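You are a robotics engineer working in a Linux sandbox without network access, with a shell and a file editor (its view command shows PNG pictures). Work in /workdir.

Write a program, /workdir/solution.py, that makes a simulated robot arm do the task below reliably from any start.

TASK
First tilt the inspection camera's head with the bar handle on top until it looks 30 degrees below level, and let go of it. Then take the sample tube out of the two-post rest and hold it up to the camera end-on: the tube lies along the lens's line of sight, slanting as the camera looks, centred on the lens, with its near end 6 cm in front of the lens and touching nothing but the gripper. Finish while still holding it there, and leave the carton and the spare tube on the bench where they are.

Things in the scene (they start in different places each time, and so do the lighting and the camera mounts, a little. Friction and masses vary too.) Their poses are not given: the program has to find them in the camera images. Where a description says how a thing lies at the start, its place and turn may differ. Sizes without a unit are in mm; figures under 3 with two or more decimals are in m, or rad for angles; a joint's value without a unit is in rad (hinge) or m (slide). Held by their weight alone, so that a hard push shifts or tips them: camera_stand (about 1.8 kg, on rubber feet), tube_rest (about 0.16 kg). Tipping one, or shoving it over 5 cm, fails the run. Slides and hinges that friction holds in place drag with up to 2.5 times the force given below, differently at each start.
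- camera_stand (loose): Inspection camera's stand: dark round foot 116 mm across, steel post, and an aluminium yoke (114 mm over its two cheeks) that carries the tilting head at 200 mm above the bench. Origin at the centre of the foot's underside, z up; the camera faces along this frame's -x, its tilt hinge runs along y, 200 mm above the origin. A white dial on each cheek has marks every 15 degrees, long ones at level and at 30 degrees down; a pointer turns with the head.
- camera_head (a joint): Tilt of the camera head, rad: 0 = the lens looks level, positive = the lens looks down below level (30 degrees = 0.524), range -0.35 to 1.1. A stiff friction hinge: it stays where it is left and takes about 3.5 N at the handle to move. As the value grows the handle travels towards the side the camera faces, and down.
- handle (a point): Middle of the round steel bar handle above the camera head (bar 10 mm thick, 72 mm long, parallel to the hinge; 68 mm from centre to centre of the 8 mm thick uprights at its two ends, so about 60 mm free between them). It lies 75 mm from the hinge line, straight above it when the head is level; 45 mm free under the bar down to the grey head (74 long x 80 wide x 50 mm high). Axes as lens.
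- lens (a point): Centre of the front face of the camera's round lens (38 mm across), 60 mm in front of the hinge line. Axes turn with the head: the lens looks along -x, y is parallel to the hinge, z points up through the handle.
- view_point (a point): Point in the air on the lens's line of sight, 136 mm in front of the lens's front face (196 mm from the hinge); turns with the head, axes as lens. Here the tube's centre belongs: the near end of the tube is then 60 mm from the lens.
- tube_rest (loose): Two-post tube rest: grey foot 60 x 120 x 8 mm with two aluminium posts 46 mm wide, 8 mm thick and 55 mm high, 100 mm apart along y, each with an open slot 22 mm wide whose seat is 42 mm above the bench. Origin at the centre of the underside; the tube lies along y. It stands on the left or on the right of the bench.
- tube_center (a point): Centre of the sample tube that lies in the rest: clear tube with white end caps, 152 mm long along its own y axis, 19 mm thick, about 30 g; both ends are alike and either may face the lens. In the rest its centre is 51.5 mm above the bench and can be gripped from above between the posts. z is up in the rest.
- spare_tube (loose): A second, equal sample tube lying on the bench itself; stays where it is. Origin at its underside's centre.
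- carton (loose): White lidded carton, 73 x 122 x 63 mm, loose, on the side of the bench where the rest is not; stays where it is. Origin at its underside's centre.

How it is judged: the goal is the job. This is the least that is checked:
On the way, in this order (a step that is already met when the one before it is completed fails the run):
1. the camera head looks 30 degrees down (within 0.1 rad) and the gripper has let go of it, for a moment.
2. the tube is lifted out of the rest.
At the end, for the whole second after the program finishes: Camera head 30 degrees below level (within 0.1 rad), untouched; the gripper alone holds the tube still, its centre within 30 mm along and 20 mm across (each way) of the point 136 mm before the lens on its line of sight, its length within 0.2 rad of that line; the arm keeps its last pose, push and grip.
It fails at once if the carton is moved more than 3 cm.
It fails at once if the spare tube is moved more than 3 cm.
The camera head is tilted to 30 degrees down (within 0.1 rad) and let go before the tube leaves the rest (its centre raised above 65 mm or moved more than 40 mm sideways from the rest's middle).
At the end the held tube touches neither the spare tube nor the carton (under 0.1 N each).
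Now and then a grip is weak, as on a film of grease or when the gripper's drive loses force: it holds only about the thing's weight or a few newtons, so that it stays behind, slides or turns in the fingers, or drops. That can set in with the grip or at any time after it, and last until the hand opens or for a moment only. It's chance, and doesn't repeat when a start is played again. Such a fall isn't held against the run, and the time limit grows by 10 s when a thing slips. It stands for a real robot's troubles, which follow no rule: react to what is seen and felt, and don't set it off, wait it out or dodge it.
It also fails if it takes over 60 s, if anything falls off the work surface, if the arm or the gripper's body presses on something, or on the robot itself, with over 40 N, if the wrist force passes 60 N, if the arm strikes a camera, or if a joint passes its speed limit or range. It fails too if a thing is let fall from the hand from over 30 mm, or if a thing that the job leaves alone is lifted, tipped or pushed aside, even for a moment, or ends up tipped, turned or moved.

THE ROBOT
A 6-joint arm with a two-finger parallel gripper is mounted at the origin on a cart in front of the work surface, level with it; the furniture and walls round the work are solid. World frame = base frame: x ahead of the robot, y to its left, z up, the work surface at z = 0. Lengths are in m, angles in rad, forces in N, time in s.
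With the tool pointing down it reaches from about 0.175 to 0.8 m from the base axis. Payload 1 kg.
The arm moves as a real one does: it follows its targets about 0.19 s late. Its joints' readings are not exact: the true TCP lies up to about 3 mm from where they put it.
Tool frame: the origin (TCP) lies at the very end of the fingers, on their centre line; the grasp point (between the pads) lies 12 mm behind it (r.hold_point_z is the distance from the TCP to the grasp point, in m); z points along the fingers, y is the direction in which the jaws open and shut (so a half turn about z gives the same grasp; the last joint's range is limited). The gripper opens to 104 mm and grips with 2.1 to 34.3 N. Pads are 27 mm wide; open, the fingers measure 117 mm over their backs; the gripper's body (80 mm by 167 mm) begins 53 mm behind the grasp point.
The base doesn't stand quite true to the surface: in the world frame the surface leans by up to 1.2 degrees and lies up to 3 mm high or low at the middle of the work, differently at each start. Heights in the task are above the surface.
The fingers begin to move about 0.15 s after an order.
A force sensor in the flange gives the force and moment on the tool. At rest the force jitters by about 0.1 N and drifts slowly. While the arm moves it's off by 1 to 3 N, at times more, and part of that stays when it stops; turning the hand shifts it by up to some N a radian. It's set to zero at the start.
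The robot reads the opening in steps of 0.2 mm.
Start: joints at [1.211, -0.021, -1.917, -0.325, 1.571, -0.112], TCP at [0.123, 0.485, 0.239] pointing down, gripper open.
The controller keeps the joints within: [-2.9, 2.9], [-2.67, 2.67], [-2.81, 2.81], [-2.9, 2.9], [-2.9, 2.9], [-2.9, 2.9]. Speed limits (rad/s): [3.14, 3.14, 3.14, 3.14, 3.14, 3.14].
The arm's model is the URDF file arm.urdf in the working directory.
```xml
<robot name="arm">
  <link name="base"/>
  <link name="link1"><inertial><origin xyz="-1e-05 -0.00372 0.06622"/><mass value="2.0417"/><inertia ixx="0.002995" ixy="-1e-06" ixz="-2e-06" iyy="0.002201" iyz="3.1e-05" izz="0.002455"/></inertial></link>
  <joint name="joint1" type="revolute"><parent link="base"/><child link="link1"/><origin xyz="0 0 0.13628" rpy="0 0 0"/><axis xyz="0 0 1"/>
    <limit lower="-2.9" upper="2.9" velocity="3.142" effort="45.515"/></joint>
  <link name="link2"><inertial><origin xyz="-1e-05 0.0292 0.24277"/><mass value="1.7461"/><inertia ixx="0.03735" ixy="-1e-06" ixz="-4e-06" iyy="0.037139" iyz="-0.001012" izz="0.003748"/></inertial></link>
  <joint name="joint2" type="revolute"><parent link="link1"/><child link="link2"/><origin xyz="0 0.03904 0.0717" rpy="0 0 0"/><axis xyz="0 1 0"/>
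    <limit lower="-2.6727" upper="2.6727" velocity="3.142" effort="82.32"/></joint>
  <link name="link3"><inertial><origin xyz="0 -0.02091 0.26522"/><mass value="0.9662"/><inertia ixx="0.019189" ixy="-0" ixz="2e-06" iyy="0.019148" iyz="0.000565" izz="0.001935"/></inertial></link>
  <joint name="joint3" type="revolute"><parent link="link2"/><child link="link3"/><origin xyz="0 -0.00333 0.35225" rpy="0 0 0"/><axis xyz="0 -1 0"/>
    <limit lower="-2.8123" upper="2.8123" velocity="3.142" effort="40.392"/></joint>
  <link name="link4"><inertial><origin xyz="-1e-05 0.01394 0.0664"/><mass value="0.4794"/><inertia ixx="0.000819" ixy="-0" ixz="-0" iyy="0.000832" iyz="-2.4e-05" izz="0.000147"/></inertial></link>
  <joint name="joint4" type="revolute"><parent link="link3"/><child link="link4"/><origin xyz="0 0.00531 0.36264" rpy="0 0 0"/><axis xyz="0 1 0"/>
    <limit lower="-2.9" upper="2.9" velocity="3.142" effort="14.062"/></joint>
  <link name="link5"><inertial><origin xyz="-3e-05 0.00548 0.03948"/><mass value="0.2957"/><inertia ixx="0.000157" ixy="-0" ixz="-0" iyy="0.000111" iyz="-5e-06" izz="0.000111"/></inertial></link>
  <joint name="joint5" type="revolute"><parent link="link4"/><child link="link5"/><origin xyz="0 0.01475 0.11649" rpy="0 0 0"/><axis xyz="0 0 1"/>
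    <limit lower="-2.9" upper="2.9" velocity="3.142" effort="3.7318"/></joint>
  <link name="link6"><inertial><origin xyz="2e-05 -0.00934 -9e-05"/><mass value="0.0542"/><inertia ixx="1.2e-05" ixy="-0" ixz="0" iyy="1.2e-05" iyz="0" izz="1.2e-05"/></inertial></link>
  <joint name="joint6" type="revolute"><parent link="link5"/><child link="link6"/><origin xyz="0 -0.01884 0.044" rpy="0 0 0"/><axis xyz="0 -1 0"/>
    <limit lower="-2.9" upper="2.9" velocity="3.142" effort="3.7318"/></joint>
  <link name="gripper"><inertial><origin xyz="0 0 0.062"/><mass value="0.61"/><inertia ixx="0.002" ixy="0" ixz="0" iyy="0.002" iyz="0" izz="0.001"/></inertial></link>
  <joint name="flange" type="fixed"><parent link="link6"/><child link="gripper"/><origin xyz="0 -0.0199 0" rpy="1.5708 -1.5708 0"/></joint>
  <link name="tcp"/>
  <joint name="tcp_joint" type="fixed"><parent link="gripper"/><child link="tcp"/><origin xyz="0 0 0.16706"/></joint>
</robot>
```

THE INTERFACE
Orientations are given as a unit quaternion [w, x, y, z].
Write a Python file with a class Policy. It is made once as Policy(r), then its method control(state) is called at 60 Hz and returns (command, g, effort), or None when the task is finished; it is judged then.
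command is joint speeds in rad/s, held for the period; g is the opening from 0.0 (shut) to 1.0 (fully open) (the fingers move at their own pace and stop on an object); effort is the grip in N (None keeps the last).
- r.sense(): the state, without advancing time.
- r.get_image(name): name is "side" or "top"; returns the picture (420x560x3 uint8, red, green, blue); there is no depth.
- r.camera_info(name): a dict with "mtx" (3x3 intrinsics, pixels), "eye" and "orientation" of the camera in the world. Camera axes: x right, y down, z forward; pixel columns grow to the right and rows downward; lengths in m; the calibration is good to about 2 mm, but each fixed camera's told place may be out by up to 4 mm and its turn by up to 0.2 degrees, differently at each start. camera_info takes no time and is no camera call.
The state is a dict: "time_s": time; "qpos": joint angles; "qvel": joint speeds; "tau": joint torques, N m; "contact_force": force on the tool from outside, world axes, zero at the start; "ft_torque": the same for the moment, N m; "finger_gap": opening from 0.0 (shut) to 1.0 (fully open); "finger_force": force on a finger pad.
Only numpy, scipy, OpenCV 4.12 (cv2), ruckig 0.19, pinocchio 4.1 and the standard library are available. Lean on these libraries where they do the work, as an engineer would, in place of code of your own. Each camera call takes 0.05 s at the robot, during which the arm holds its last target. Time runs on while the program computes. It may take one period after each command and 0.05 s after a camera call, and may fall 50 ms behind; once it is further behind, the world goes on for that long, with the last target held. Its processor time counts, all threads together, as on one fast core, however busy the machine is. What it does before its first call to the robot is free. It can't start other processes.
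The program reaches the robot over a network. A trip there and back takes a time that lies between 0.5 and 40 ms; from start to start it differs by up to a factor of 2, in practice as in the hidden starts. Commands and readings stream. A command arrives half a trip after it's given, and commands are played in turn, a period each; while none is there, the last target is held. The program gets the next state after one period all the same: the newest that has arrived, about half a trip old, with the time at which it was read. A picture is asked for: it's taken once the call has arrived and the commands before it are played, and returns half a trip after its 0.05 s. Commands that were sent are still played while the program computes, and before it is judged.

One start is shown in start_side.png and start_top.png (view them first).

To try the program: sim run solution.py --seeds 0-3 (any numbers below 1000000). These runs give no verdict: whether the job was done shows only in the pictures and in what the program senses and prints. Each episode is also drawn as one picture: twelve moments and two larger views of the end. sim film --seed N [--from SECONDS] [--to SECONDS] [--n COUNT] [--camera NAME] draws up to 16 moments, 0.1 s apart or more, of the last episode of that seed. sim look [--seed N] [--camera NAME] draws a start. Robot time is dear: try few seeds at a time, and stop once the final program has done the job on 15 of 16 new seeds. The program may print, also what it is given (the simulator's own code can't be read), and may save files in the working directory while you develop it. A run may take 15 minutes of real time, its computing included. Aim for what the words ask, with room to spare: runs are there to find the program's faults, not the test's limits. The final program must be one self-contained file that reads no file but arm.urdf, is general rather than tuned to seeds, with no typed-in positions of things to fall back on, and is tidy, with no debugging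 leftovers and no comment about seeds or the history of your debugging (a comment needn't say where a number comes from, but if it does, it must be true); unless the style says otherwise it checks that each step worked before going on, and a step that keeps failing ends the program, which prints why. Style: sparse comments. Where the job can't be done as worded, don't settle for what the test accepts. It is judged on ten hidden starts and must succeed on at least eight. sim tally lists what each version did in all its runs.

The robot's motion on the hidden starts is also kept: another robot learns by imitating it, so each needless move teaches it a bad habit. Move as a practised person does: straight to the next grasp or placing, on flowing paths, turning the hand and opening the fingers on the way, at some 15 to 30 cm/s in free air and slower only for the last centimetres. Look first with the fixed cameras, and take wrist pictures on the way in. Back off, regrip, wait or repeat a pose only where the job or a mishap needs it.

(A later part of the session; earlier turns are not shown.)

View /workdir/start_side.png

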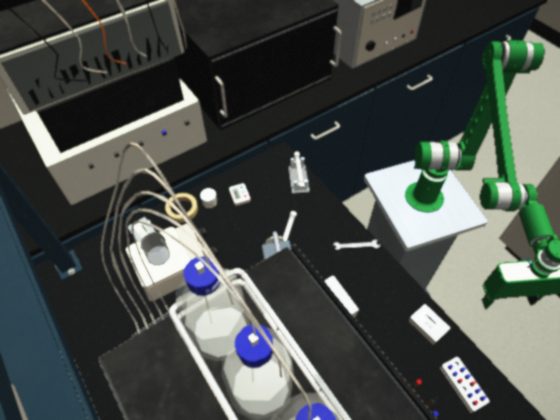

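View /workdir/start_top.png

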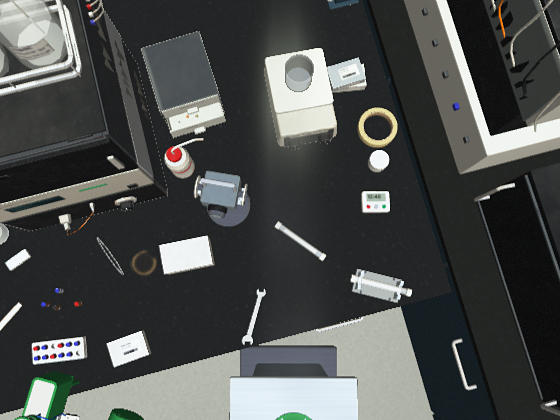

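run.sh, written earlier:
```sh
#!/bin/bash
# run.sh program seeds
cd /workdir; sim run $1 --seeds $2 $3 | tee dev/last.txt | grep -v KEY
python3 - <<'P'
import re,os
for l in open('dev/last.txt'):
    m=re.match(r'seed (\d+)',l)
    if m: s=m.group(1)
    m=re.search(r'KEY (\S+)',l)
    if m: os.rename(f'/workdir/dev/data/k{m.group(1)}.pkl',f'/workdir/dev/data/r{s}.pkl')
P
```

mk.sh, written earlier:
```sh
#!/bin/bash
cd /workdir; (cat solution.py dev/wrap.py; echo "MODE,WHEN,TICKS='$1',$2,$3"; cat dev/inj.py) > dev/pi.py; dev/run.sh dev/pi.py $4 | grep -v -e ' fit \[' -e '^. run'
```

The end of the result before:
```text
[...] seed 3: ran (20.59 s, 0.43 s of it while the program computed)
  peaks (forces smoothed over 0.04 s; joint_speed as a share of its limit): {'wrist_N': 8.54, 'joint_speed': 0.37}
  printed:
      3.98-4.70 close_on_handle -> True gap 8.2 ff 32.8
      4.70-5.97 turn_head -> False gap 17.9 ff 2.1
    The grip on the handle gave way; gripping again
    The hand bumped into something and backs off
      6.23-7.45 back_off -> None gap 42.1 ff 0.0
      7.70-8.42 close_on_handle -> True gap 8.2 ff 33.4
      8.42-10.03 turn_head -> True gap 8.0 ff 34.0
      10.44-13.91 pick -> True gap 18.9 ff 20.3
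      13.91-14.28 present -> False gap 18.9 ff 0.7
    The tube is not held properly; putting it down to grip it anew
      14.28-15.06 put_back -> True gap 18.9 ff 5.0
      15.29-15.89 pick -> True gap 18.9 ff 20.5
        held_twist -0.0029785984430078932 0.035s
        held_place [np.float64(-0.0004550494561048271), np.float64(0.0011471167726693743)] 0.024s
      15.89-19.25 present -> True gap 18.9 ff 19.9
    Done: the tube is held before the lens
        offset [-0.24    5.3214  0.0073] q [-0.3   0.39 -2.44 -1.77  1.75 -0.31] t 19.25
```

```bash
cd /workdir && cat solution.py
```

```bash
cd /workdir && sim tally | tail -30; cat dev/mk.sh dev/run.sh dev/mont.py
```

```text
"""Tilt the inspection camera 30 degrees down, then hold the sample tube end-on before its lens."""
from collections import deque, namedtuple

import cv2
import numpy as np
import pinocchio as pin
import ruckig
from numpy.lib.stride_tricks import sliding_window_view
from scipy.interpolate import BSpline, CubicSpline
from scipy.spatial import ConvexHull
from scipy.spatial.transform import Rotation

cv2.setNumThreads(1)

DT = 1 / 60
UP = np.array([0.0, 0.0, 1.0])

START_JOINTS = np.array([1.211, -0.021, -1.917, -0.325, 1.571, -0.112])
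JOINT_RANGE = np.array([2.9, 2.67, 2.81, 2.9, 2.9, 2.9]) - 0.04
FULL_OPENING = 0.104
ARM_LAG = 0.25
SPEED = 0.28
JOINT_SPEED = 1.8
BRAKING = 1.2
TURN_RADIUS = 0.17
BUMP_FORCE = 11.0
TRIES = 4
# Tall equipment stands on the bench beyond this distance from the base.
FREE_RADIUS = 0.68

HINGE_Z = 0.200
GOAL_TILT = np.radians(30)
VIEW_DISTANCE = 0.196
BAR_WIDTH = 0.010
HANDLE_GRIP = np.array([0.0, -0.033, 0.058])
HANDLE_OPENING = 0.042
HANDLE_EFFORT = 34.0
HANDLE_PLAY = 0.03

TUBE_HALF = 0.076
TUBE_RADIUS = 0.0095
REST_Z = 0.0515
TUBE_DEPTH = 0.003
TUBE_OPENING = 0.052
FALLEN_OPENING = 0.040
TUBE_EFFORT = 20.0
LIGHT_EFFORT = 5.0
LEAST_GRIP = 2.5
CARRY_Z = 0.135

# Hand pointing down, with the jaws closing along x or along y.
JAWS_X = np.array([[0.0, 1, 0], [1, 0, 0], [0, 0, -1]])
JAWS_Y = np.diag([1.0, -1, -1])
HALF_TURN = np.diag([-1.0, -1, 1])

# Where a tube lies, how far from its centre to grip it, and how far its axis goes behind the grasp point.
Tube = namedtuple("Tube", "centre axis off_centre depth fallen")


class Failure(Exception):
    pass


def rot(axis, angle):
    return pin.exp3(np.eye(3)["xyz".index(axis)] * angle)


def unit(v):
    return v / np.linalg.norm(v)


def turn_between(a, b):
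    return np.linalg.norm(pin.log3(a.T @ b))


# ---------------------------------------------------------------- models

def box(centre, size):
    corners = np.array([[i, j, k] for i in (-1, 1) for j in (-1, 1) for k in (-1, 1)])
    return (np.array(centre) + corners * np.array(size) / 2) / 1000


def cylinder(centre, axis, radius, length, sides=16):
    angles = np.linspace(0, 2 * np.pi, sides, endpoint=False)
    pts = [[h, radius * np.cos(a), radius * np.sin(a)] for h in (-length / 2, length / 2) for a in angles]
    return (np.array(centre) + np.roll(pts, "xyz".index(axis), axis=1)) / 1000


# A model lists (colour patch, convex solid), lowest first, with sizes in mm. Patch 0 is the bench.
FOOT = [(1, cylinder((0, 0, -192), "z", 57, 12, 32))]
YOKE = ([(2, box((0, y, -22), (24, 8, 60))) for y in (-49, 49)]
        + [(3, box((0, y, 5), (14, 12, 10))) for y in (-47, 47)]
        + [(4, cylinder((0, y, 0), "y", 25, 2.5)) for y in (-55, 55)])
HEAD = ([(5, box((0, 0, 0), (74, 80, 47))),
         (6, cylinder((-44, 0, 0), "x", 22, 14)),
         (7, cylinder((-55.5, 0, 0), "x", 19, 9)),
         (8, box((0, 0, 25), (70, 76, 0)))]
        + [(9, cylinder((0, y, 50), "z", 4, 50, 8)) for y in (-34, 34)]
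        + [(10, cylinder((0, 0, 75), "y", 5, 72, 12)), (11, cylinder((0, 0, 77), "y", 3, 72, 8))])
STAND_GREYS = np.float32([40, 90, 190, 80, 190, 85, 45, 85, 160, 90, 110, 220])

REST = ([(1, box((0, 0, 4), (60, 120, 8)))]
        + [(2, box((0, y, 25), (46, 8, 34))) for y in (-50, 50)]
        + [(2, box((x, y, 48), (12, 8, 14))) for x in (-17, 17) for y in (-50, 50)]
        + [(3, box((x, y, 55), (12, 8, 0))) for x in (-17, 17) for y in (-50, 50)])
TUBE = ([(4, cylinder((0, 0, 0), "y", 8.5, 130, 12)), (5, cylinder((0, 0, 0), "y", 6, 124, 12))]
        + [(6, cylinder((0, y, 0), "y", 9.5, 13, 12)) for y in (-69.5, 69.5)])
TUBE_GREYS = np.float32([40, 180, 130, 235, 170, 240, 230])

BOX = [(1, box((0, 0, 31), (73, 122, 62))), (2, box((0, 0, 63), (73, 122, 0)))]
BOX_GREYS = np.float32([40, 130, 235])

# Gripper body and the housing on its side, about the grasp point.
HAND = [box((0, 0, -98), (54, 172, 94)), box((-50, 0, -70), (56, 36, 44))]
PLATE_Z, PLATE_HALF_WIDTH = -0.145, 0.0195


def placed(model, position, turn):
    return [(patch, pts @ turn.T + position) for patch, pts in model]


def stand_model(pose):
    """The foot's shift from under the hinge takes up the bench's lean."""
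    x, y, yaw, tilt, foot_dx, foot_dy = pose
    hinge, turn = np.array([x, y, HINGE_Z]), rot("z", yaw)
    return (placed(FOOT, hinge + [foot_dx, foot_dy, 0], turn) + placed(YOKE, hinge, turn)
            + placed(HEAD, hinge, turn @ rot("y", -tilt)))


def rest_model(pose):
    x, y, yaw, slide = pose
    turn = rot("z", yaw)
    return (placed(REST, np.array([x, y, 0]) - slide * turn[:, 1], turn)
            + placed(TUBE, np.array([x, y, REST_Z]), turn))


def lying_tube_model(pose):
    return placed(TUBE, np.array([pose[0], pose[1], TUBE_RADIUS]), rot("z", pose[2]))


def carton_model(pose):
    return placed(BOX, np.array([pose[0], pose[1], 0]), rot("z", pose[2]))


def resting_tube(pose):
    return Tube(np.r_[pose[:2], REST_Z], rot("z", pose[2])[:, 1], 0.0, TUBE_DEPTH, False)


class Kind:
    def __init__(self, model, greys, height, yaws, steps):
        self.model, self.greys, self.height, self.yaws = model, greys, height, yaws
        self.steps = np.array(steps)

    def pose(self, x, y, yaw):
        return np.r_[x, y, yaw, np.zeros(len(self.steps) - 3)]


STAND = Kind(stand_model, STAND_GREYS, HINGE_Z, np.linspace(-1, 1, 11), [1e-3, 1e-3, 0.02, 0.02, 1e-3, 1e-3])
TUBE_IN_REST = Kind(rest_model, TUBE_GREYS, REST_Z, np.arange(16) * np.pi / 16, [1e-3, 1e-3, 0.015, 1e-3])
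LYING_TUBE = Kind(lying_tube_model, TUBE_GREYS, TUBE_RADIUS, np.arange(24) * np.pi / 24, [1e-3, 1e-3, 0.015])
CARTON = Kind(carton_model, BOX_GREYS, 0.06, np.arange(12) * np.pi / 12, [1e-3, 1e-3, 0.015])
GOOD_FIT, POOR_FIT, PART_HIDDEN_FIT = 0.28, 0.42, 0.6
WHITE = 130


def in_reach(place):
    return place[0] > 0.1 and 0.2 < np.hypot(*place[:2]) < 0.8


# ---------------------------------------------------------------- vision

class Picture:
    FINE = 4

    def __init__(self, image, info, arm_solids):
        self.rgb = image.astype(np.float32)
        self.grey = self.rgb.mean(axis=2)
        self.white = self.rgb.min(axis=2)
        self.eye = np.array(info["eye"])
        self.matrix = np.array(info["mtx"]) @ Rotation.from_quat(np.roll(info["orientation"], -1)).as_matrix().T
        self.size = np.array(self.grey.shape[::-1])
        self.clear = self.draw([(1, solid) for solid in arm_solids], 0 * self.size, self.size, 1) == 0

    def project(self, pts):
        p = (pts - self.eye) @ self.matrix.T
        return p[..., :2] / p[..., 2:]

    def on_plane(self, pixel, z):
        ray = np.linalg.solve(self.matrix, [pixel[0], pixel[1], 1.0])
        return self.eye + ray * (z - self.eye[2]) / ray[2]

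    def window(self, model, margin):
        uv = self.project(np.vstack([pts for _, pts in model]))
        low = np.clip(np.floor(uv.min(axis=0)) - margin, 0, self.size - 2).astype(int)
        return low, np.clip(np.ceil(uv.max(axis=0)) + margin, low + 2, self.size).astype(int)

    def draw(self, model, low, high, fine):
        out = np.zeros((high - low)[::-1] * fine, np.uint8)
        for patch, pts in model:
            uv = (self.project(pts) - low + 0.5) * fine - 0.5
            cv2.fillConvexPoly(out, cv2.convexHull(np.rint(uv * 16).astype(np.int32)), patch, cv2.LINE_8, 4)
        return out

    def sample(self, image, pts):
        uv = self.project(pts).astype(np.float32).reshape(len(pts), -1, 2)
        return cv2.remap(image, uv, None, cv2.INTER_LINEAR).reshape(pts.shape[:-1])

    def candidates(self, kind, count):
        """Poses within reach at which a rough drawing of the thing matches best."""
        scene = np.sqrt(cv2.pyrDown(self.grey))
        middle = self.on_plane(self.size / 2, kind.height)
        best, best_yaw = np.zeros_like(scene), np.zeros_like(scene)
        for yaw in kind.yaws:
            model = kind.model(kind.pose(middle[0], middle[1], yaw))
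            low, high = self.window(model, 4)
            drawing = np.sqrt(cv2.pyrDown(kind.greys[self.draw(model, low, high, 1)]))
            score = cv2.matchTemplate(scene, drawing, cv2.TM_CCOEFF_NORMED)
            score = cv2.warpAffine(score, np.c_[np.eye(2), (self.size / 2 - low) / 2], scene.shape[::-1])
            best_yaw[score > best] = yaw
            best = np.maximum(best, score)
        rows, cols = np.nonzero((best == cv2.dilate(best, np.ones((7, 7)))) & (best > 0.4))
        poses = [kind.pose(*self.on_plane((2 * cols[k], 2 * rows[k]), kind.height)[:2], best_yaw[rows[k], cols[k]])
                 for k in np.argsort(-best[rows, cols])]
        return [pose for pose in poses if in_reach(pose)][:count]

    def fit(self, kind, pose, rounds=14, blur=0.8):
        """Fit the drawn model to the pixels, solving for each patch's colour. Returns pose and misfit."""
        pose = np.array(pose, float)
        low, high = self.window(kind.model(pose), 6)
        (w, h), n, count = high - low, self.FINE, len(kind.greys)
        part = np.s_[low[1]:high[1], low[0]:high[0]]
        seen = cv2.GaussianBlur(self.rgb[part], (0, 0), blur).reshape(-1, 3)
        weight = clear = self.clear[part].ravel().astype(np.float32)
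        cell = (np.arange(h * n)[:, None] // n * w + np.arange(w * n) // n) * count
        palette = np.zeros((256, 1, 3), np.uint8)

        def render(p):
            fine = cv2.applyColorMap(self.draw(kind.model(p), low, high, n), palette)
            small = cv2.resize(fine, (w, h), interpolation=cv2.INTER_AREA).astype(np.float32)
            return cv2.GaussianBlur(small, (0, 0), blur).ravel()

        for _ in range(rounds):
            cover = np.bincount((cell + self.draw(kind.model(pose), low, high, n)).ravel(), minlength=w * h * count)
            cover = cv2.GaussianBlur(cover.reshape(h, w, count).astype(np.float32) / n**2, (0, 0), blur)
            cover = cover.reshape(-1, count)
            for _ in range(2):
                weighted = cover.T * weight
                colours = np.linalg.solve(weighted @ cover + 0.05 * np.eye(count),
                                          weighted @ seen + 0.05 * kind.greys[:, None]).clip(0, 255)
                error = seen - cover @ colours
                weight = clear / (1 + (error**2).mean(axis=1) / 20**2)
            palette[:count, 0] = np.rint(colours)
            jac = np.array([render(pose + d) - render(pose - d) for d in np.diag(kind.steps)]) / 2
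            weighted = jac * np.repeat(weight, 3)
            step = np.linalg.solve(weighted @ jac.T + 200 * np.eye(len(pose)), weighted @ error.ravel())
            pose += kind.steps * step.clip(-4, 4)
            if np.abs(step).max() < 0.1:
                break
        near = (cover[:, 0] < 0.98) & (clear > 0)
        if near.sum() < 100:
            return pose, np.inf
        unexplained = np.abs(error[near]).mean() / (np.abs(seen[near] - seen[near].mean(axis=0)).mean() + 1)
        return pose, unexplained + 0.5 * (1 - np.corrcoef(colours.mean(axis=1), kind.greys)[0, 1])

    def best_fit(self, kind, poses, worst=POOR_FIT):
        """The best fit from any of the starting poses, or None if it is a poor one."""
        best, least = None, worst
        for start in poses:
            pose, misfit = self.fit(kind, start)
            if misfit < least:
                best, least = pose, misfit
            if least < GOOD_FIT:
                break
        return best

    def find(self, kind):
        return self.best_fit(kind, self.candidates(kind, 3))


class Backdrop:
    """The first top picture with the tube painted out, to tell where the tube shows later."""

    def __init__(self, top, rest):
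        model, whole = rest_model(rest), (0 * top.size, top.size, 1)
        full, bare = top.draw(model, *whole), top.draw(model[:len(REST)], *whole)
        self.tube_white = np.median(top.white[full == 5])
        behind = np.select([bare == 0, bare == 1], [np.percentile(top.white, 25), np.median(top.white[full == 1])],
                           self.tube_white)
        painted = cv2.dilate((full > 3).astype(np.uint8), np.ones((3, 3))) > 0
        self.white = np.where(top.clear, np.where(painted, behind, top.white), self.tube_white)

    def evidence(self, top):
        """Per pixel: 1 where it looks like tube, -1 where it looks as before, 0 where there is no telling."""
        contrast = np.maximum(self.tube_white - self.white, 1)
        vote = np.clip(4 * (top.white - self.white) / contrast - 2, -1, 1)
        return (vote * np.clip((contrast - 10) / 40, 0, 1) * top.clear).astype(np.float32)


def strip(centres, axes, across, along, aside):
    """Grids of points on tubes, indexed by (..., distance along, distance aside)."""
    line = centres[..., None, :] + along[:, None] * axes[..., None, :]
    return line[..., None, :] + np.array(aside)[:, None] * across


def held_axis(hand, twist):
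    return np.multiply.outer(np.cos(twist), hand[:, 0]) - np.multiply.outer(np.sin(twist), hand[:, 2])


def hand_seen_aside(top, grasp, hand):
    """How far along its x the top camera sees the hand, by the edges of the white plate on its back."""
    shifts = np.linspace(-0.015, 0.015, 61)
    centres = grasp + PLATE_Z * hand[:, 2] + shifts[:, None] * hand[:, 0]
    edges = PLATE_HALF_WIDTH * np.array([-1, -1, 1, 1]) + [-0.002, 0.002, -0.002, 0.002]
    white = top.sample(top.white, strip(centres, hand[:, 1], hand[:, 0], np.linspace(0.04, 0.068, 15), edges))
    contrast = white.mean(axis=1) @ [-0.5, 0.5, 0.5, -0.5]
    return soft_peak(contrast / 4, shifts)[0] if contrast.max() > 40 else 0.0


def held_twist(side, before, grasp, hand):
    """How far the tube has turned between the pads, from its centre line in the side view; None if unclear."""
    along, aside = np.arange(-0.075, 0.0751, 0.002), np.arange(-0.018, 0.0181, 0.001)
    shifts, run = np.arange(-0.018, 0.019, 0.003), 13
    readings = []
    for twist in np.linspace(-0.9, 0.9, 13):
        axis = held_axis(hand, twist)
        across = unit(np.cross(side.eye - grasp, axis))
        pts = strip(grasp + shifts[:, None] * across, axis, across, along, aside)
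        cuts, behind = side.sample(side.white, pts), side.sample(before.white, pts)
        profile = np.maximum(cuts - 0.6 * WHITE, 0)
        light = profile.sum(axis=2) + 1e-6
        whole = (cuts.max(axis=2) > WHITE) & (profile[..., 0] + profile[..., -1] == 0)
        whole &= behind.max(axis=2) < 0.8 * WHITE
        light, whole, middle = (sliding_window_view(a, run, axis=1) for a in (light, whole, profile @ aside / light))
        # Only an evenly lit, straight stretch counts: a tube that is partly hidden would seem to slant.
        t = along[:run] - along[:run].mean()
        slope = middle @ t / (t @ t)
        bend = np.std(middle - slope[..., None] * t, axis=2)
        good = whole.all(axis=2) & (np.ptp(light, axis=2) < 0.15 * light.mean(axis=2)) & (bend < 0.00025)
        lever = held_axis(hand, twist + np.pi / 2) @ across
        turns = np.arctan(slope[good] / lever)
        readings += list(twist + turns[np.abs(turns) < 0.15])
< truncated lines 342-689 >
...on, turn, leave, enter, with_tube=False, stop=lambda: False):
        """Leave and enter along the given offsets, in an arch that bows out if the stand is in the way."""
        here, now = self.arm.pose(self.q)
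        middle = (here + leave + position + enter) / 2
        middle[2] += 0.3 * abs((here + leave - position - enter)[2])
        away = unit((middle - self.head_frame(0)[0]) * [1, 1, 0])
        start = [here + share * leave for share in ((0, 0.55, 1) if leave.any() else (0,))]
        end = [position + share * enter for share in ((1, 0.55, 0) if enter.any() else (0,))]
        options = []
        for bow in np.arange(5) * 0.03:
            poses = flowing_path(start + [middle + bow * away] + end, now, turn,
                                 0.4 * np.linalg.norm([leave, enter], axis=1))
            room = self.stand_clearance(poses, with_tube)
            # Near its ends a path can't be roomier than the ends themselves.
            plan = np.array([p[:2] for p, _ in poses])
            wanted = np.min([room[k] - 0.01 + 0.25 * np.linalg.norm(plan - plan[k], axis=1) for k in (0, -1)], axis=0)
            lacking = max((wanted.clip(max=0.03) - room).max(), 0)
            options.append((lacking + 0.05 * bow, poses))
            if not lacking:
                break
        return (yield from self.follow(min(options, key=lambda option: option[0])[1], stop=stop))

    def feel_down(self, position, turn):
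        """Lower slowly to the position; if the fingers touch down first, ease them off."""
        yield from self.settle()
        zero = self.state["contact_force"][2]
        if (yield from self.shift(position, turn, 0.008, lambda: self.state["contact_force"][2] - zero > 2.5)):
            return
        eased = self.arm.joints(self.arm.pose(self.state["qpos"])[0] + 0.0015 * UP, turn, self.q)
        for q in np.linspace(self.q, eased, 6):
            self.q = q
            yield
        yield from self.settle()

    def release(self, opening):
        held = self.gap
        self.opening = opening
        if not (yield from self.wait(1.5, lambda: self.gap > min(held + 0.004, opening - 0.002))):
            raise Failure("the fingers don't open")

    # ------------------------------------------------------------ the head

    def handle_pose(self, tilt):
        """The jaws take the bar together with one upright, which gives them leverage on the hinge.

        Pushing on the round bar alone would rock the stand when the hinge is stiff.
        """
        hinge, head = self.head_frame(tilt)
        return hinge + head @ HANDLE_GRIP, head @ JAWS_X

    def tilt_head(self):
        """Ends with the head at its goal and the fingers opening."""
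        self.opening = HANDLE_OPENING
        for _ in range(TRIES):
            position, turn = self.handle_pose(self.stand[3])
            arrived = yield from self.travel(position, turn, np.zeros(3), -0.085 * turn[:, 2])
            if arrived and (yield from self.work_handle()):
                yield from self.release(TUBE_OPENING)
                return
            yield from self.release(HANDLE_OPENING)
            position, turn = self.arm.pose(self.q)
            hinge, head = self.head_frame(0.0)
            yield from self.travel(hinge + head @ [-0.14, 0, 0.11], head @ JAWS_X, -0.07 * turn[:, 2], np.zeros(3))
            yield from self.settle()
            if not self.see_head(self.look("top"), np.linspace(-0.2, 0.7, 6)):
                raise Failure("the camera's head can't be seen")
            if self.head_at_goal():
                return
        raise Failure("the camera's head doesn't reach its tilt")

    def work_handle(self):
        """With the fingers round the handle, grip and tilt until the picture shows the goal."""
        at, play = self.stand[3], HANDLE_PLAY
        for _ in range(TRIES):
            held = self.grips_handle() or (yield from self.close_on_handle())
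            if held:
                missing = GOAL_TILT - self.stand[3]
                goal = at + missing + play * np.sign(missing)
                held = yield from self.turn_head(at, goal)
                at, play = goal, 0.0
            tilts = [GOAL_TILT] if held else np.linspace(self.stand[3], GOAL_TILT, 5)
            top = self.look("top")
            if not self.see_head(top, tilts):
                return False
            if self.head_at_goal():
                grasp, hand = self.arm.pose(self.state["qpos"])
                self.seen_offset = -hand_seen_aside(top, grasp, hand) * hand[:, 0]
                return True
            if not held or abs(at - self.stand[3]) > 0.15:
                print("The grip on the handle gave way; gripping again")
                yield from self.release(HANDLE_OPENING)
                at, play = self.stand[3], HANDLE_PLAY
                yield from self.shift(*self.handle_pose(at))
                yield from self.settle()
        return False

    def close_on_handle(self):
        """Close gently; the gap at which one finger touches first tells how far off centre the hand is."""
        hand = self.arm.pose(self.q)[1]
        moments, touched = deque(maxlen=8), False
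        self.effort = HANDLE_EFFORT
        for _ in range(round(1.2 / DT)):
            self.opening = max(0.0, self.opening - 0.07 * DT)
            moments.append(self.state["ft_torque"] @ hand[:, 0])
            jump = moments[-1] - np.median(moments)
            if not touched and abs(jump) > 0.12:
                touched = True
                error = np.sign(jump) * np.clip((self.gap - BAR_WIDTH) / 2, 0, 0.012)
                self.offset = self.offset - error * hand[:, 1] * [1, 1, 0]
            if self.grips_handle():
                if self.felt_offset is None:
                    self.felt_offset = self.offset
                self.opening = 0.0
                return True
            yield
        return False

    def turn_head(self, start, end):
        """Swing the hand about the hinge, easing onto the arc from wherever it is."""
        off_arc = self.arm.pose(self.q)[0] - self.handle_pose(start)[0]
        poses = []
        for u in np.linspace(0, 1, 30):
            position, turn = self.handle_pose(start + u * (end - start))
            poses.append((position + off_arc * (1 - smoothstep(4 * u)), turn))
        done = yield from self.follow(poses, 0.12, lambda: not self.grips_handle())
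        yield from self.settle()
        return done and self.grips_handle()

    # ------------------------------------------------------------ the tube

    def tube_grasp(self, position, axis, most_lean):
        """The hand's turn for the tube: least turning, leaning about the tube only if its body needs room."""
        now = self.arm.pose(self.q)[1]
        final = self.head_frame(GOAL_TILT)[1] @ JAWS_Y

        def cost(option):
            lean, turn = option
            bearing = np.arctan2(position[1], position[0])
            wrist = np.angle(complex(*turn[:2, 0]) * np.exp(-1j * bearing))
            reach = np.linalg.norm((np.vstack(HAND) @ turn.T + position)[:, :2], axis=1).max()
            room = self.stand_clearance([(position, turn)], False)[0]
            crowding = max(reach - self.free_radius, 0) + max(0.015 - room, 0)
            return (1.2 * turn_between(now, turn) + turn_between(turn, final) + 4 * abs(lean) + 200 * crowding
                    + 100 * (abs(wrist) > JOINT_RANGE[5] - 0.3))

        across = unit(np.cross(axis, UP))
        frame = np.c_[across, axis, np.cross(across, axis)]
        return min(((lean, frame @ rot("y", lean) @ JAWS_X @ flip)
                    for lean in np.linspace(-most_lean, most_lean, 15) for flip in (np.eye(3), HALF_TURN)), key=cost)[1]

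    def pick(self, tube, leave):
        aim = tube.centre + self.offset + tube.off_centre * tube.axis
        turn = self.tube_grasp(aim, tube.axis, 0.0 if tube.fallen else 0.5)
        self.slide, self.depth, self.twist = -tube.off_centre * tube.axis @ turn[:, 0], tube.depth, 0.0
        position = aim + self.depth * turn[:, 2]
        above = position + 0.008 * UP * tube.fallen
        self.opening = opening = FALLEN_OPENING if tube.fallen else TUBE_OPENING
        here, now = self.arm.pose(self.q)
        if np.linalg.norm(np.cross(above - here, turn[:, 2])) < 0.012 and turn_between(now, turn) < 0.15:
            arrived = yield from self.shift(above, turn)
        else:
            arrived = yield from self.travel(above, turn, leave, -0.085 * turn[:, 2])
        if not arrived:
            self.free_radius -= 0.02
            return False
        if tube.fallen:
            yield from self.feel_down(position, turn)
        self.picked_at = *self.arm.pose(self.q), self.slide
        self.effort = TUBE_EFFORT
        for _ in range(2):
            for _ in range(round(0.9 / DT)):
                self.opening = max(0.0, self.opening - 0.1 * DT)
                if self.tube_gone():
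                    return False
                if self.firm() and self.gap < 3 * TUBE_RADIUS:
                    self.opening = 0.0
                    return True
                yield
            print("The grip on the tube is not firm; gripping again")
            yield from self.release(opening)
        return False

    def over_pick_place(self):
        return np.linalg.norm((self.arm.pose(self.q)[0] - self.picked_at[0])[:2]) < 0.006

    def show_pose(self, aside=0.0):
        """The hand's pose for the tube on the line of sight, raised just enough if its low end would touch."""
        hinge, head = self.head_frame(self.stand[3])
        centre = hinge - VIEW_DISTANCE * head[:, 0]
        underside = strip(centre - self.offset - TUBE_RADIUS * head[:, 2], -head[:, 0], head[:, 1],
                          np.linspace(0.04, TUBE_HALF + 0.006, 15), np.linspace(-0.018, 0.018, 7))
        ground = Relief(self.stand, self.rest, self.carton).height(underside)
        rise = max((ground + 0.003 - underside[..., 2]).max(), 0)
        centre = centre + rise * head @ [0.8, 0, 0.7]
        turn = head @ JAWS_Y @ rot("y", -self.twist)
        return centre - self.slide * head[:, 0] + self.depth * turn[:, 2] - aside * turn[:, 1], turn

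    def present(self):
        """Carry the tube to the lens and correct the hand's pose until the pictures agree."""
        def slipping():
            return self.tube_gone() or (self.state["finger_force"] < LEAST_GRIP and self.over_pick_place())

        position, turn = self.show_pose()
        if not (yield from self.travel(position, turn, self.way_up(), -0.035 * turn[:, 2], True, slipping)):
            return False
        for attempt in range(TRIES):
            yield from self.settle()
            if self.tube_gone():
                return False
            top, side = self.look("top"), self.look("side")
            position, hand = self.arm.pose(self.q)
            grasp = position - self.depth * hand[:, 2] - self.offset
            twist = held_twist(side, self.first["side"], grasp, hand)
            if twist is not None and abs(twist - self.twist) > 0.11:
                self.twist = twist
            place = held_place(top, self.backdrop, grasp, hand, self.slide, self.twist)
            if self.see_head(top, [self.stand[3]]) and not self.head_at_goal(0.08):
                raise Failure("the camera's head is no longer at its tilt")
            yield from self.wait(3 * DT)
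            if self.tube_gone() or self.state["finger_force"] < LEAST_GRIP:
                return False
            if place is None:
                print("The held tube can't be made out in the picture; going by the grip alone")
                return self.firm()
            moved, (self.slide, aside) = abs(place[0] - self.slide), place
            # Unless the side view tells them apart, a long slide could as well be a turn.
            if abs(self.twist) > 0.4 or moved > (0.018 if twist is None else 0.04):
                return attempt == 0 and self.picture_misleads()
            goal, turn = self.show_pose(aside)
            miss = hand.T @ (goal - position)
            if abs(miss[0]) > 0.010 or np.hypot(miss[1], miss[2]) > 0.006 or turn_between(hand, turn) > 0.08:
                if not (yield from self.shift(goal, turn, 0.1, self.tube_gone)):
                    return False
            elif (attempt == 0 and self.firm()) or (attempt > 0 and moved < 0.003):
                return True
        return False

    def picture_misleads(self):
        """A slip doesn't repeat exactly, so the same reading after a fresh, firm grip is the picture's fault."""
        last, self.rejected = self.rejected, np.array([self.slide, self.twist])
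        same = last is not None and np.all(np.abs(self.rejected - last) < [0.004, 0.06]) and self.firm()
        if same:
            print("The picture of the held tube is misleading; going by the grip alone")
        return same

    def put_back(self):
        """Lay a poorly held tube down where it was picked up, with a light grip that lets it level out."""
        print("The tube is not held properly; putting it down to grip it anew")
        position, turn, slide = self.picked_at
        position = position - np.clip(self.slide - slide, -0.025, 0.025) * turn[:, 0]
        arrived = self.over_pick_place()
        if not arrived:
            arrived = yield from self.travel(position + 0.07 * UP, turn, 0.04 * UP, 0.04 * UP, True, self.tube_gone)
        if arrived:
            self.effort = LIGHT_EFFORT
            arrived = yield from self.shift(position, turn, 0.06, self.tube_gone)
            yield from self.settle()
        if not arrived and not self.tube_gone():
            raise Failure("something is in the way of putting the tube down")
        return not self.tube_gone()

    def find_tube_again(self):
        """Look for the tube in the rest and round about, moving the arm out of the view if need be."""
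        print("Looking for the tube again")
        spare = self.first["top"].find(LYING_TUBE)
        bearing = np.arctan2(*self.arm.pose(self.q)[0][1::-1])
        aside = bearing + (0.75 if bearing < 0.35 else -0.75)
        for vantage in (None, aside, START_JOINTS[0]):
            if vantage is not None:
                swing = rot("z", vantage)
                yield from self.travel(swing @ [0.37, 0, 0.18], swing @ JAWS_Y, self.way_up(), np.zeros(3))
            yield from self.settle()
            top = self.look("top")
            pose = tube_in_rest(top, self.rest)
            if pose is not None:
                self.rest = pose
                return resting_tube(pose)
            ends = fallen_tube(top, self.backdrop, spare)
            if ends is not None:
                relief = Relief(self.stand, self.rest, self.carton, spare)
                centre, axis = relief.settle(top, ends)
                off_centre, tip_room = relief.grip(top, centre, axis)
                return Tube(centre, axis, off_centre, tip_room - self.arm.hold, True)
        raise Failure("the tube can't be found again")
```

```text
versions 1-16: 59 runs
version 17, dev/pi.py: 3 runs, on seeds 10-11,14; peak wrist force 58 N, highest fall 36 mm, largest shift of a thing to be left alone 0 mm
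version 18, dev/pi.py: 4 runs, on seeds 7,10,13-14; peak wrist force 11 N, highest fall 39 mm, largest shift of a thing to be left alone 0 mm
version 19, dev/pi.py: 2 runs, on seeds 9,12; peak wrist force 7 N, highest fall 10 mm, largest shift of a thing to be left alone 0 mm
version 20, dev/pi.py: 2 runs, on seeds 2,15; peak wrist force 8 N, highest fall 50 mm, largest shift of a thing to be left alone 11 mm
version 21, dev/p.py: 12 runs, on seeds 100-111; peak wrist force 9 N, highest fall 0 mm, largest shift of a thing to be left alone 0 mm
version 22, dev/p.py: 3 runs, on seeds 13,109,111; peak wrist force 10 N, highest fall 0 mm, largest shift of a thing to be left alone 0 mm
version 23, solution.py: 16 runs, on seeds 2000-2015; peak wrist force 11 N, highest fall 0 mm, largest shift of a thing to be left alone 0 mm
version 24, dev/p.py: 3 runs, on seeds 2001,2006,2010; peak wrist force 10 N, highest fall 0 mm, largest shift of a thing to be left alone 0 mm
version 25, dev/p.py: 3 runs, on seeds 2001,2005,2010; peak wrist force 10 N, highest fall 0 mm, largest shift of a thing to be left alone 0 mm
version 26, dev/p.py: 1 runs, on seeds 104; peak wrist force 4 N, highest fall 0 mm, largest shift of a thing to be left alone 0 mm
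version 27, dev/pi.py: 1 runs, on seeds 2006; peak wrist force 9 N, highest fall 68 mm, largest shift of a thing to be left alone 16 mm
version 28, dev/pi.py: 1 runs, on seeds 3; peak wrist force 8 N, highest fall 0 mm, largest shift of a thing to be left alone 0 mm
The program as it stands hasn't run.
#!/bin/bash
cd /workdir; (cat solution.py dev/wrap.py; echo "MODE,WHEN,TICKS='$1',$2,$3"; cat dev/inj.py) > dev/pi.py; dev/run.sh dev/pi.py $4 | grep -v -e ' fit \[' -e '^. run'
#!/bin/bash
# run.sh program seeds
cd /workdir; sim run $1 --seeds $2 $3 | tee dev/last.txt | grep -v KEY
python3 - <<'P'
import re,os
for l in open('dev/last.txt'):
    m=re.match(r'seed (\d+)',l)
    if m: s=m.group(1)
    m=re.search(r'KEY (\S+)',l)
    if m: os.rename(f'/workdir/dev/data/k{m.group(1)}.pkl',f'/workdir/dev/data/r{s}.pkl')
P
import re,cv2,numpy as np,sys
fs=re.findall(r'seed (\d+) drawn, picture: (\S+)',open('dev/final.txt').read());ims=[]
for s,f in fs:
    im=cv2.imread(f)[675:];a=np.hstack([im[130:350,170:410],im[150:370,820:1060]]);a=cv2.resize(a,None,fx=1.3,fy=1.3,interpolation=cv2.INTER_CUBIC);cv2.putText(a,s,(5,22),0,.7,(0,255,255),2);ims.append(a)
ims+=[ims[0]*0]*(-len(ims)%3)
cv2.imwrite('pics/z.png',np.vstack([np.hstack(ims[i:i+3]) for i in range(0,len(ims),3)]))
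```

```bash
cd /workdir && sed -n 340,692p solution.py
```

```text
        turns = np.arctan(slope[good] / lever)
        readings += list(twist + turns[np.abs(turns) < 0.15])
    if len(readings) < 4 or np.ptp(np.percentile(readings, [10, 90])) > 0.1:
        return None
    return np.median(readings)


def soft_peak(score, *grids):
    """Weighted mean of each grid's values round the score's peak."""
    weights = np.exp((score - score.max()) / 2)
    return [np.sum(weights * values) / weights.sum() for values in np.meshgrid(*grids, indexing="ij")]


def held_place(top, backdrop, grasp, hand, slide, twist):
    """How far the top camera sees the tube's centre along its axis and aside from the grasp point, or None."""
    slides, shifts = np.linspace(-0.06, 0.06, 61), np.linspace(-0.014, 0.014, 15)
    axis = held_axis(hand, twist)
    centres = grasp + slides[:, None, None] * axis + shifts[:, None] * hand[:, 1]
    # The slanting end face makes the outline a little longer than the axis.
    along = np.linspace(-1, 1, 78) * (TUBE_HALF + 0.002)
    score = top.sample(backdrop.evidence(top), strip(centres, axis, hand[:, 1], along, [-0.007, 0, 0.007]))
    score = score.sum(axis=(2, 3))
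    if np.ptp(score) < 20:
        return None
    return soft_peak(score - 200 * np.abs(slides - slide)[:, None] - (shifts / 0.006)**2, slides, shifts)


def tube_in_rest(top, last):
    """Pose of the tube if it lies in the rest: white all along, and sticking out over the dark bench."""
    x, y, yaw, slide = last
    axis = rot("z", yaw)[:, 1]
    starts = [[x + d * axis[0], y + d * axis[1], yaw, slide + d] for d in (0, -0.018, 0.018)]
    pose = top.best_fit(TUBE_IN_REST, starts, PART_HIDDEN_FIT)
    if pose is None:
        return None
    across, axis = rot("z", pose[2]).T[:2]
    pts = strip(np.r_[pose[:2], REST_Z], axis, across, np.linspace(-0.072, 0.072, 49), [-0.018, 0, 0.018])
    visible = top.sample(top.clear.astype(np.float32), pts).min(axis=1) > 0.99
    white = top.sample(top.white, pts)[visible]
    sticking_out = (white[:, 1] > WHITE) & (white[:, [0, 2]].max(axis=1) < 0.7 * WHITE)
    return pose if sticking_out.sum() >= 3 and np.mean(white[:, 1] > WHITE) > 0.93 else None


def fallen_tube(top, backdrop, spare):
    """Pixels of the two ends of a tube that has newly appeared with both ends in view, or None."""
    evidence = backdrop.evidence(top)

    def match(places, yaw):
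        across, axis = rot("z", yaw).T[:2]
        along, aside = np.linspace(-0.075, 0.075, 51), [-0.016, -0.004, 0.004, 0.016]
        seen = top.sample(evidence, strip(places, axis, across, along, aside))
        return seen[..., 1:3].mean(axis=(-2, -1)) - 0.5 * seen[..., [0, 3]].clip(0).mean(axis=(-2, -1))

    rows, cols = np.nonzero(cv2.blur(evidence, (3, 3)) > 0.3)
    places = [top.on_plane(uv, TUBE_RADIUS) for uv in list(zip(cols, rows))[::len(rows) // 500 + 1]]
    places = np.array([place for place in places if in_reach(place)])
    if not len(places):
        return None
    yaws = np.arange(48) * np.pi / 48
    score = np.array([match(places, yaw) for yaw in yaws])
    if spare is not None:
        parallel = np.abs(np.sin(yaws - spare[2])) < 0.3
        near = np.linalg.norm(places[:, :2] - spare[:2], axis=1) < 0.014
        score[np.outer(parallel, near)] = -1
    i, j = np.unravel_index(score.argmax(), score.shape)
    across, axis = rot("z", yaws[i]).T[:2]
    turns, slides, shifts = np.linspace(-0.08, 0.08, 9), np.linspace(-0.02, 0.02, 21), np.linspace(-0.006, 0.006, 9)
    nearby = places[j] + slides[:, None, None] * axis + shifts[:, None] * across
    score = np.array([match(nearby, yaws[i] + turn) for turn in turns])
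    turn, slide, shift = soft_peak(100 * score, turns, slides, shifts)
    centre, half = places[j] + slide * axis + shift * across, TUBE_HALF * rot("z", yaws[i] + turn)[:, 1]
    ends_in_view = top.sample(top.clear.astype(np.float32), centre + np.outer([-1.1, -0.9, 0.9, 1.1], half)).min() > 0.9
    return top.project(np.array([centre - half, centre + half])) if ends_in_view and score.max() > 0.35 else None


class Relief:
    """Heights of the things on the bench."""

    def __init__(self, stand, rest, carton, spare=None):
        self.foot = stand[:2]
        model = rest_model(rest)[:len(REST)]
        model += carton_model(carton) if carton is not None else []
        model += lying_tube_model(spare) if spare is not None else []
        self.prisms = [(ConvexHull(solid[:, :2]).equations, solid[:, 2].max()) for _, solid in model]

    def height(self, pts):
        flat = pts[..., :2].reshape(-1, 2)
        z = np.where(np.linalg.norm(flat - self.foot, axis=1) < 0.058, 0.014, 0.0)
        for sides, height in self.prisms:
            z = np.maximum(z, height * np.all(flat @ sides[:, :2].T + sides[:, 2] < 0, axis=1))
        return z.reshape(pts.shape[:-1])

    def settle(self, top, pixels):
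        """Centre and axis of a tube seen between two pixels: of the lies its supports allow, the one that fits."""
        share = np.linspace(0.03, 0.97, 39)
        a, b = np.meshgrid(np.arange(19), np.arange(20, 39))
        best, least = None, np.inf
        for guess in ((0.01, 0.01), (0.01, 0.07), (0.07, 0.01), (0.06, 0.06)):
            heights = np.array(guess)
            for _ in range(3):
                ends = np.array([top.on_plane(pixel, z) for pixel, z in zip(pixels, heights)])
                across = unit(np.cross(ends[1] - ends[0], UP))
                under = self.height(strip(ends[0], ends[1] - ends[0], across, share, [-0.003, 0, 0.003])).max(axis=1)
                # It rests on the pair of points, one each side of its centre, that holds the centre highest.
                slope = (under[b] - under[a]) / (share[b] - share[a])
                middle = under[a] + slope * (0.5 - share[a])
                k = np.unravel_index(middle.argmax(), middle.shape)
                heights = middle[k] + TUBE_RADIUS + slope[k] * np.array([-0.5, 0.5])
            mismatch = np.abs(heights - ends[:, 2]).max() - 0.02 * heights.mean()
            if mismatch < least:
                best, least = np.c_[ends[:, :2], heights], mismatch
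        return best.mean(axis=0), unit(best[1] - best[0])

    def grip(self, top, centre, axis):
        """Where along a fallen tube the fingers find most room, and how deep they can take it."""
        across = unit(np.cross(axis, UP))
        places, aside = np.linspace(-0.035, 0.035, 15), np.arange(0.012, 0.032, 0.004)
        pts = strip(centre + places[:, None] * axis, axis, across, np.linspace(-0.018, 0.018, 10), np.r_[-aside, aside])
        ground = self.height(pts)
        tip_room = (pts[..., 2] - ground).min(axis=(1, 2)) - 0.004
        unknown = (top.sample(top.white, pts * [1, 1, 0]) > WHITE) & (ground == 0)
        cost = 20 * np.maximum(0.006 - tip_room, 0) + 0.5 * unknown[..., [1, 2, 3, 6, 7, 8]].mean(axis=(1, 2))
        k = np.argmin(cost + 0.4 * np.abs(places))
        return places[k], np.clip(tip_room[k], 0.0, 0.018)


# ---------------------------------------------------------------- arm

class Arm:
    """Kinematics of the grasp point."""

    def __init__(self, hold_point_z):
        self.model = pin.buildModelFromUrdf("arm.urdf")
        self.data = self.model.createData()
        self.tcp = self.model.getFrameId("tcp")
        self.hold = hold_point_z

    def pose(self, q):
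        pin.framesForwardKinematics(self.model, self.data, q)
        frame = self.data.oMf[self.tcp]
        return frame.translation - self.hold * frame.rotation[:, 2], frame.rotation.copy()

    def joints(self, position, turn, q):
        tip, q = position + self.hold * turn[:, 2], q.copy()
        for _ in range(30):
            jac = pin.computeFrameJacobian(self.model, self.data, q, self.tcp, pin.LOCAL_WORLD_ALIGNED)
            frame = pin.updateFramePlacement(self.model, self.data, self.tcp)
            error = np.r_[tip - frame.translation, pin.log3(turn @ frame.rotation.T)]
            if np.abs(error).max() < 1e-6:
                return q if np.all(np.abs(q) < JOINT_RANGE) else None
            q += np.clip(jac.T @ np.linalg.solve(jac @ jac.T + 1e-6 * np.eye(6), error), -0.3, 0.3)
        return None

    def solids(self, q, gap):
        """Convex solids that together cover the arm in a picture."""
        position, turn = self.pose(q)
        fingers = [box((0, side * (500 * gap + 5), -22), (30, 12, 70)) for side in (-1, 1)]
        ball = np.vstack([cylinder((0, 0, 0), axis, 52, 40, 8) for axis in "xyz"])
        joints = [self.data.oMi[k].translation.copy() for k in range(2, 7)]
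        spots = [np.zeros(3), *joints, position - 0.14 * turn[:, 2]]
        sizes = [1.7, 1.7, 1.5, 1.5, 0.8, 0.8, 0.7]
        balls = [spot + size * ball for spot, size in zip(spots, sizes)]
        return [s @ turn.T + position for s in HAND + fingers] + [np.vstack(pair) for pair in zip(balls, balls[1:])]


def smoothstep(u):
    u = np.clip(u, 0, 1)
    return u * u * (3 - 2 * u)


def flowing_path(points, start_turn, end_turn, straight=(0.0, 0.0), samples=50):
    """Poses along a spline. The hand turns between the straight stretches at the two ends."""
    degree = min(3, len(points) - 1)
    knots = np.r_[[0] * degree, np.linspace(0, 1, len(points) - degree + 1), [1] * degree]
    dense = BSpline(knots, np.array(points), degree)(np.linspace(0, 1, 400))
    length = np.r_[0, np.cumsum(np.linalg.norm(np.diff(dense, axis=0), axis=1) + 1e-9)]
    at = np.linspace(0, length[-1], samples)
    positions = np.stack([np.interp(at, length, column) for column in dense.T], axis=1)
    share = smoothstep((at - straight[0]) / (length[-1] - sum(straight)))
    twist = pin.log3(start_turn.T @ end_turn)
    return [(p, start_turn @ pin.exp3(twist * u)) for p, u in zip(positions, share)]


def time_law(length, speed):
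    wish, trajectory = ruckig.InputParameter(1), ruckig.Trajectory(1)
    wish.current_position, wish.target_position = [0.0], [length]
    wish.max_velocity, wish.max_acceleration, wish.max_jerk = [speed], [0.6], [3.0]
    ruckig.Ruckig(1).calculate(wish, trajectory)
    ticks = np.arange(1, np.ceil(trajectory.duration / DT) + 1) * DT
    return [trajectory.at_time(min(t, trajectory.duration))[0][0] for t in ticks]


# ---------------------------------------------------------------- the job

class Policy:
    def __init__(self, r):
        self.r = r
        self.arm = Arm(r.hold_point_z)
        self.q = START_JOINTS.copy()
        self.trail = deque(maxlen=45)
        self.opening, self.effort = FULL_OPENING, HANDLE_EFFORT
        self.state = None
        self.force_zero = np.zeros(3)
        self.free_radius = FREE_RADIUS
        self.first = self.backdrop = self.stand = self.rest = self.carton = None
        self.picked_at = self.rejected = None
        # Add to a place seen by the top camera to get the place the arm must go to.
        # It is felt across the handle and seen along it.
        self.offset, self.felt_offset, self.seen_offset = np.zeros(3), None, np.zeros(3)
        # The held tube: its centre along its axis from the grasp point and behind it, and its turn between the pads.
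        self.slide = self.depth = self.twist = 0.0
        self.steps = self.job()

    def control(self, state):
        self.state = state
        self.force_zero += (state["contact_force"] - self.force_zero) * DT / 0.8
        before = self.q
        try:
            next(self.steps)
        except StopIteration:
            return None
        except Failure as failure:
            print(f"Stopped: {failure}")
            return None
        self.trail.append(self.q)
        return (self.q - before) / DT, self.opening / FULL_OPENING, self.effort

    def job(self):
        self.first = {name: self.look(name) for name in ("top", "side")}
        top = self.first["top"]
        self.stand, self.rest, self.carton = top.find(STAND), top.find(TUBE_IN_REST), top.find(CARTON)
        if self.stand is None or self.rest is None:
            raise Failure("the camera stand or the tube in its rest can't be seen")
        self.backdrop = Backdrop(top, self.rest)
        yield from self.tilt_head()
        if self.felt_offset is not None:
            self.offset = self.felt_offset + self.seen_offset
        tube, leave = resting_tube(self.rest), -0.08 * self.arm.pose(self.q)[1][:, 2]
        for _ in range(TRIES):
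            picked = yield from self.pick(tube, leave)
            if picked and (yield from self.present()):
                print("Done: the tube is held before the lens")
                return
            put_back = picked and not self.tube_gone() and (yield from self.put_back())
            yield from self.release(FALLEN_OPENING if tube.fallen else TUBE_OPENING)
            if not put_back:
                tube = yield from self.find_tube_again()
            leave = self.way_up()
        raise Failure("the tube can't be picked up and kept in the grip")

    # ------------------------------------------------------------ senses

    @property
    def gap(self):
        return self.state["finger_gap"] * FULL_OPENING

    def look(self, name):
        solids = self.arm.solids(self.state["qpos"], self.gap)
        return Picture(self.r.get_image(name), self.r.camera_info(name), solids)

    def see_head(self, top, tilts):
        """Update the stand's pose from a picture, trying each of the likely tilts."""
        pose = top.best_fit(STAND, [np.r_[self.stand[:3], tilt, self.stand[4:]] for tilt in tilts], PART_HIDDEN_FIT)
        if pose is not None:
            self.stand = pose
        return pose is not None

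    def head_at_goal(self, tolerance=0.04):
        return abs(self.stand[3] - GOAL_TILT) < tolerance

    def head_frame(self, tilt):
        return np.r_[self.stand[:2], HINGE_Z] + self.offset, rot("z", self.stand[2]) @ rot("y", -tilt)

    def bumped(self):
        return np.linalg.norm(self.state["contact_force"] - self.force_zero) > BUMP_FORCE

    def firm(self):
        return self.state["finger_force"] > 0.7 * self.effort

    def grips_handle(self):
        return self.firm() and abs(self.gap - BAR_WIDTH) < 0.0035

    def tube_gone(self):
        return self.gap < 2 * TUBE_RADIUS - 0.004

    # ------------------------------------------------------------ motion

    def wait(self, seconds, until=lambda: False):
        for _ in range(round(seconds / DT)):
            if until():
                return True
            yield
        return until()

    def settle(self):
        yield from self.wait(ARM_LAG)
        yield from self.wait(0.4, lambda: np.abs(self.state["qvel"]).max() < 0.025)

    def follow(self, poses, speed=SPEED, stop=lambda: False):
        """Run through the poses. Returns False if stop() or a bump ended the move early."""
        joints = [self.q]
        for pose in poses[1:]:
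            joints.append(self.arm.joints(*pose, joints[-1]))
            if joints[-1] is None:
                raise Failure("a pose is out of the arm's reach")
        legs = [np.hypot(np.linalg.norm(b[0] - a[0]), TURN_RADIUS * turn_between(a[1], b[1])) + 1e-7
                for a, b in zip(poses, poses[1:])]
        legs = np.maximum(legs, np.abs(np.diff(joints, axis=0)).max(axis=1) * speed / JOINT_SPEED)
        length = np.r_[0, np.cumsum(legs)]
        spline = CubicSpline(length, joints)
        at = pace = 0.0
        for goal in time_law(length[-1], speed):
            if self.bumped():
                yield from self.back_off()
                return False
            if stop():
                for step in np.linspace(pace, 0, 2 + round(pace / DT / BRAKING / DT))[1:]:
                    at = min(at + step, length[-1])
                    self.q = spline(at)
                    yield
                return False
            pace, at = goal - at, goal
            self.q = spline(at)
            yield
        return True

    def back_off(self):
        print("The hand bumped into something and backs off")
        for q in list(self.trail)[::-1]:
            self.q = q
            yield
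        yield from self.settle()

    def way_up(self):
        rise = CARRY_Z - self.arm.pose(self.q)[0][2]
        return rise * UP if rise > 0.02 else np.zeros(3)

    def shift(self, position, turn, speed=SPEED, stop=lambda: False):
        here, now = self.arm.pose(self.q)
        return (yield from self.follow(flowing_path([here, position], now, turn, samples=12), speed, stop))

    def stand_clearance(self, poses, with_tube):
        """Least distance from the hand to an upright cylinder round the stand."""
        grid = np.mgrid[-1:1:3j, -1:1:7j, -1:1:3j].reshape(3, -1).T
        pts = [solid.mean(axis=0) + grid * np.ptp(solid, axis=0) / 2 for solid in HAND]
        pts = np.vstack(pts + [box((0, 0, 0), (152, 19, 19) if with_tube else (27, 64, 24))])
        world = np.array([pts @ turn.T + p for p, turn in poses]) - self.head_frame(0)[0]
        return np.maximum(np.hypot(world[..., 0], world[..., 1]) - 0.065, world[..., 2] - 0.08).min(axis=1)

    def travel(self, position, turn, leave, enter, with_tube=False, stop=lambda: False):
        """Leave and enter along the given offsets, in an arch that bows out if the stand is in the way."""
        here, now = self.arm.pose(self.q)
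        middle = (here + leave + position + enter) / 2
```

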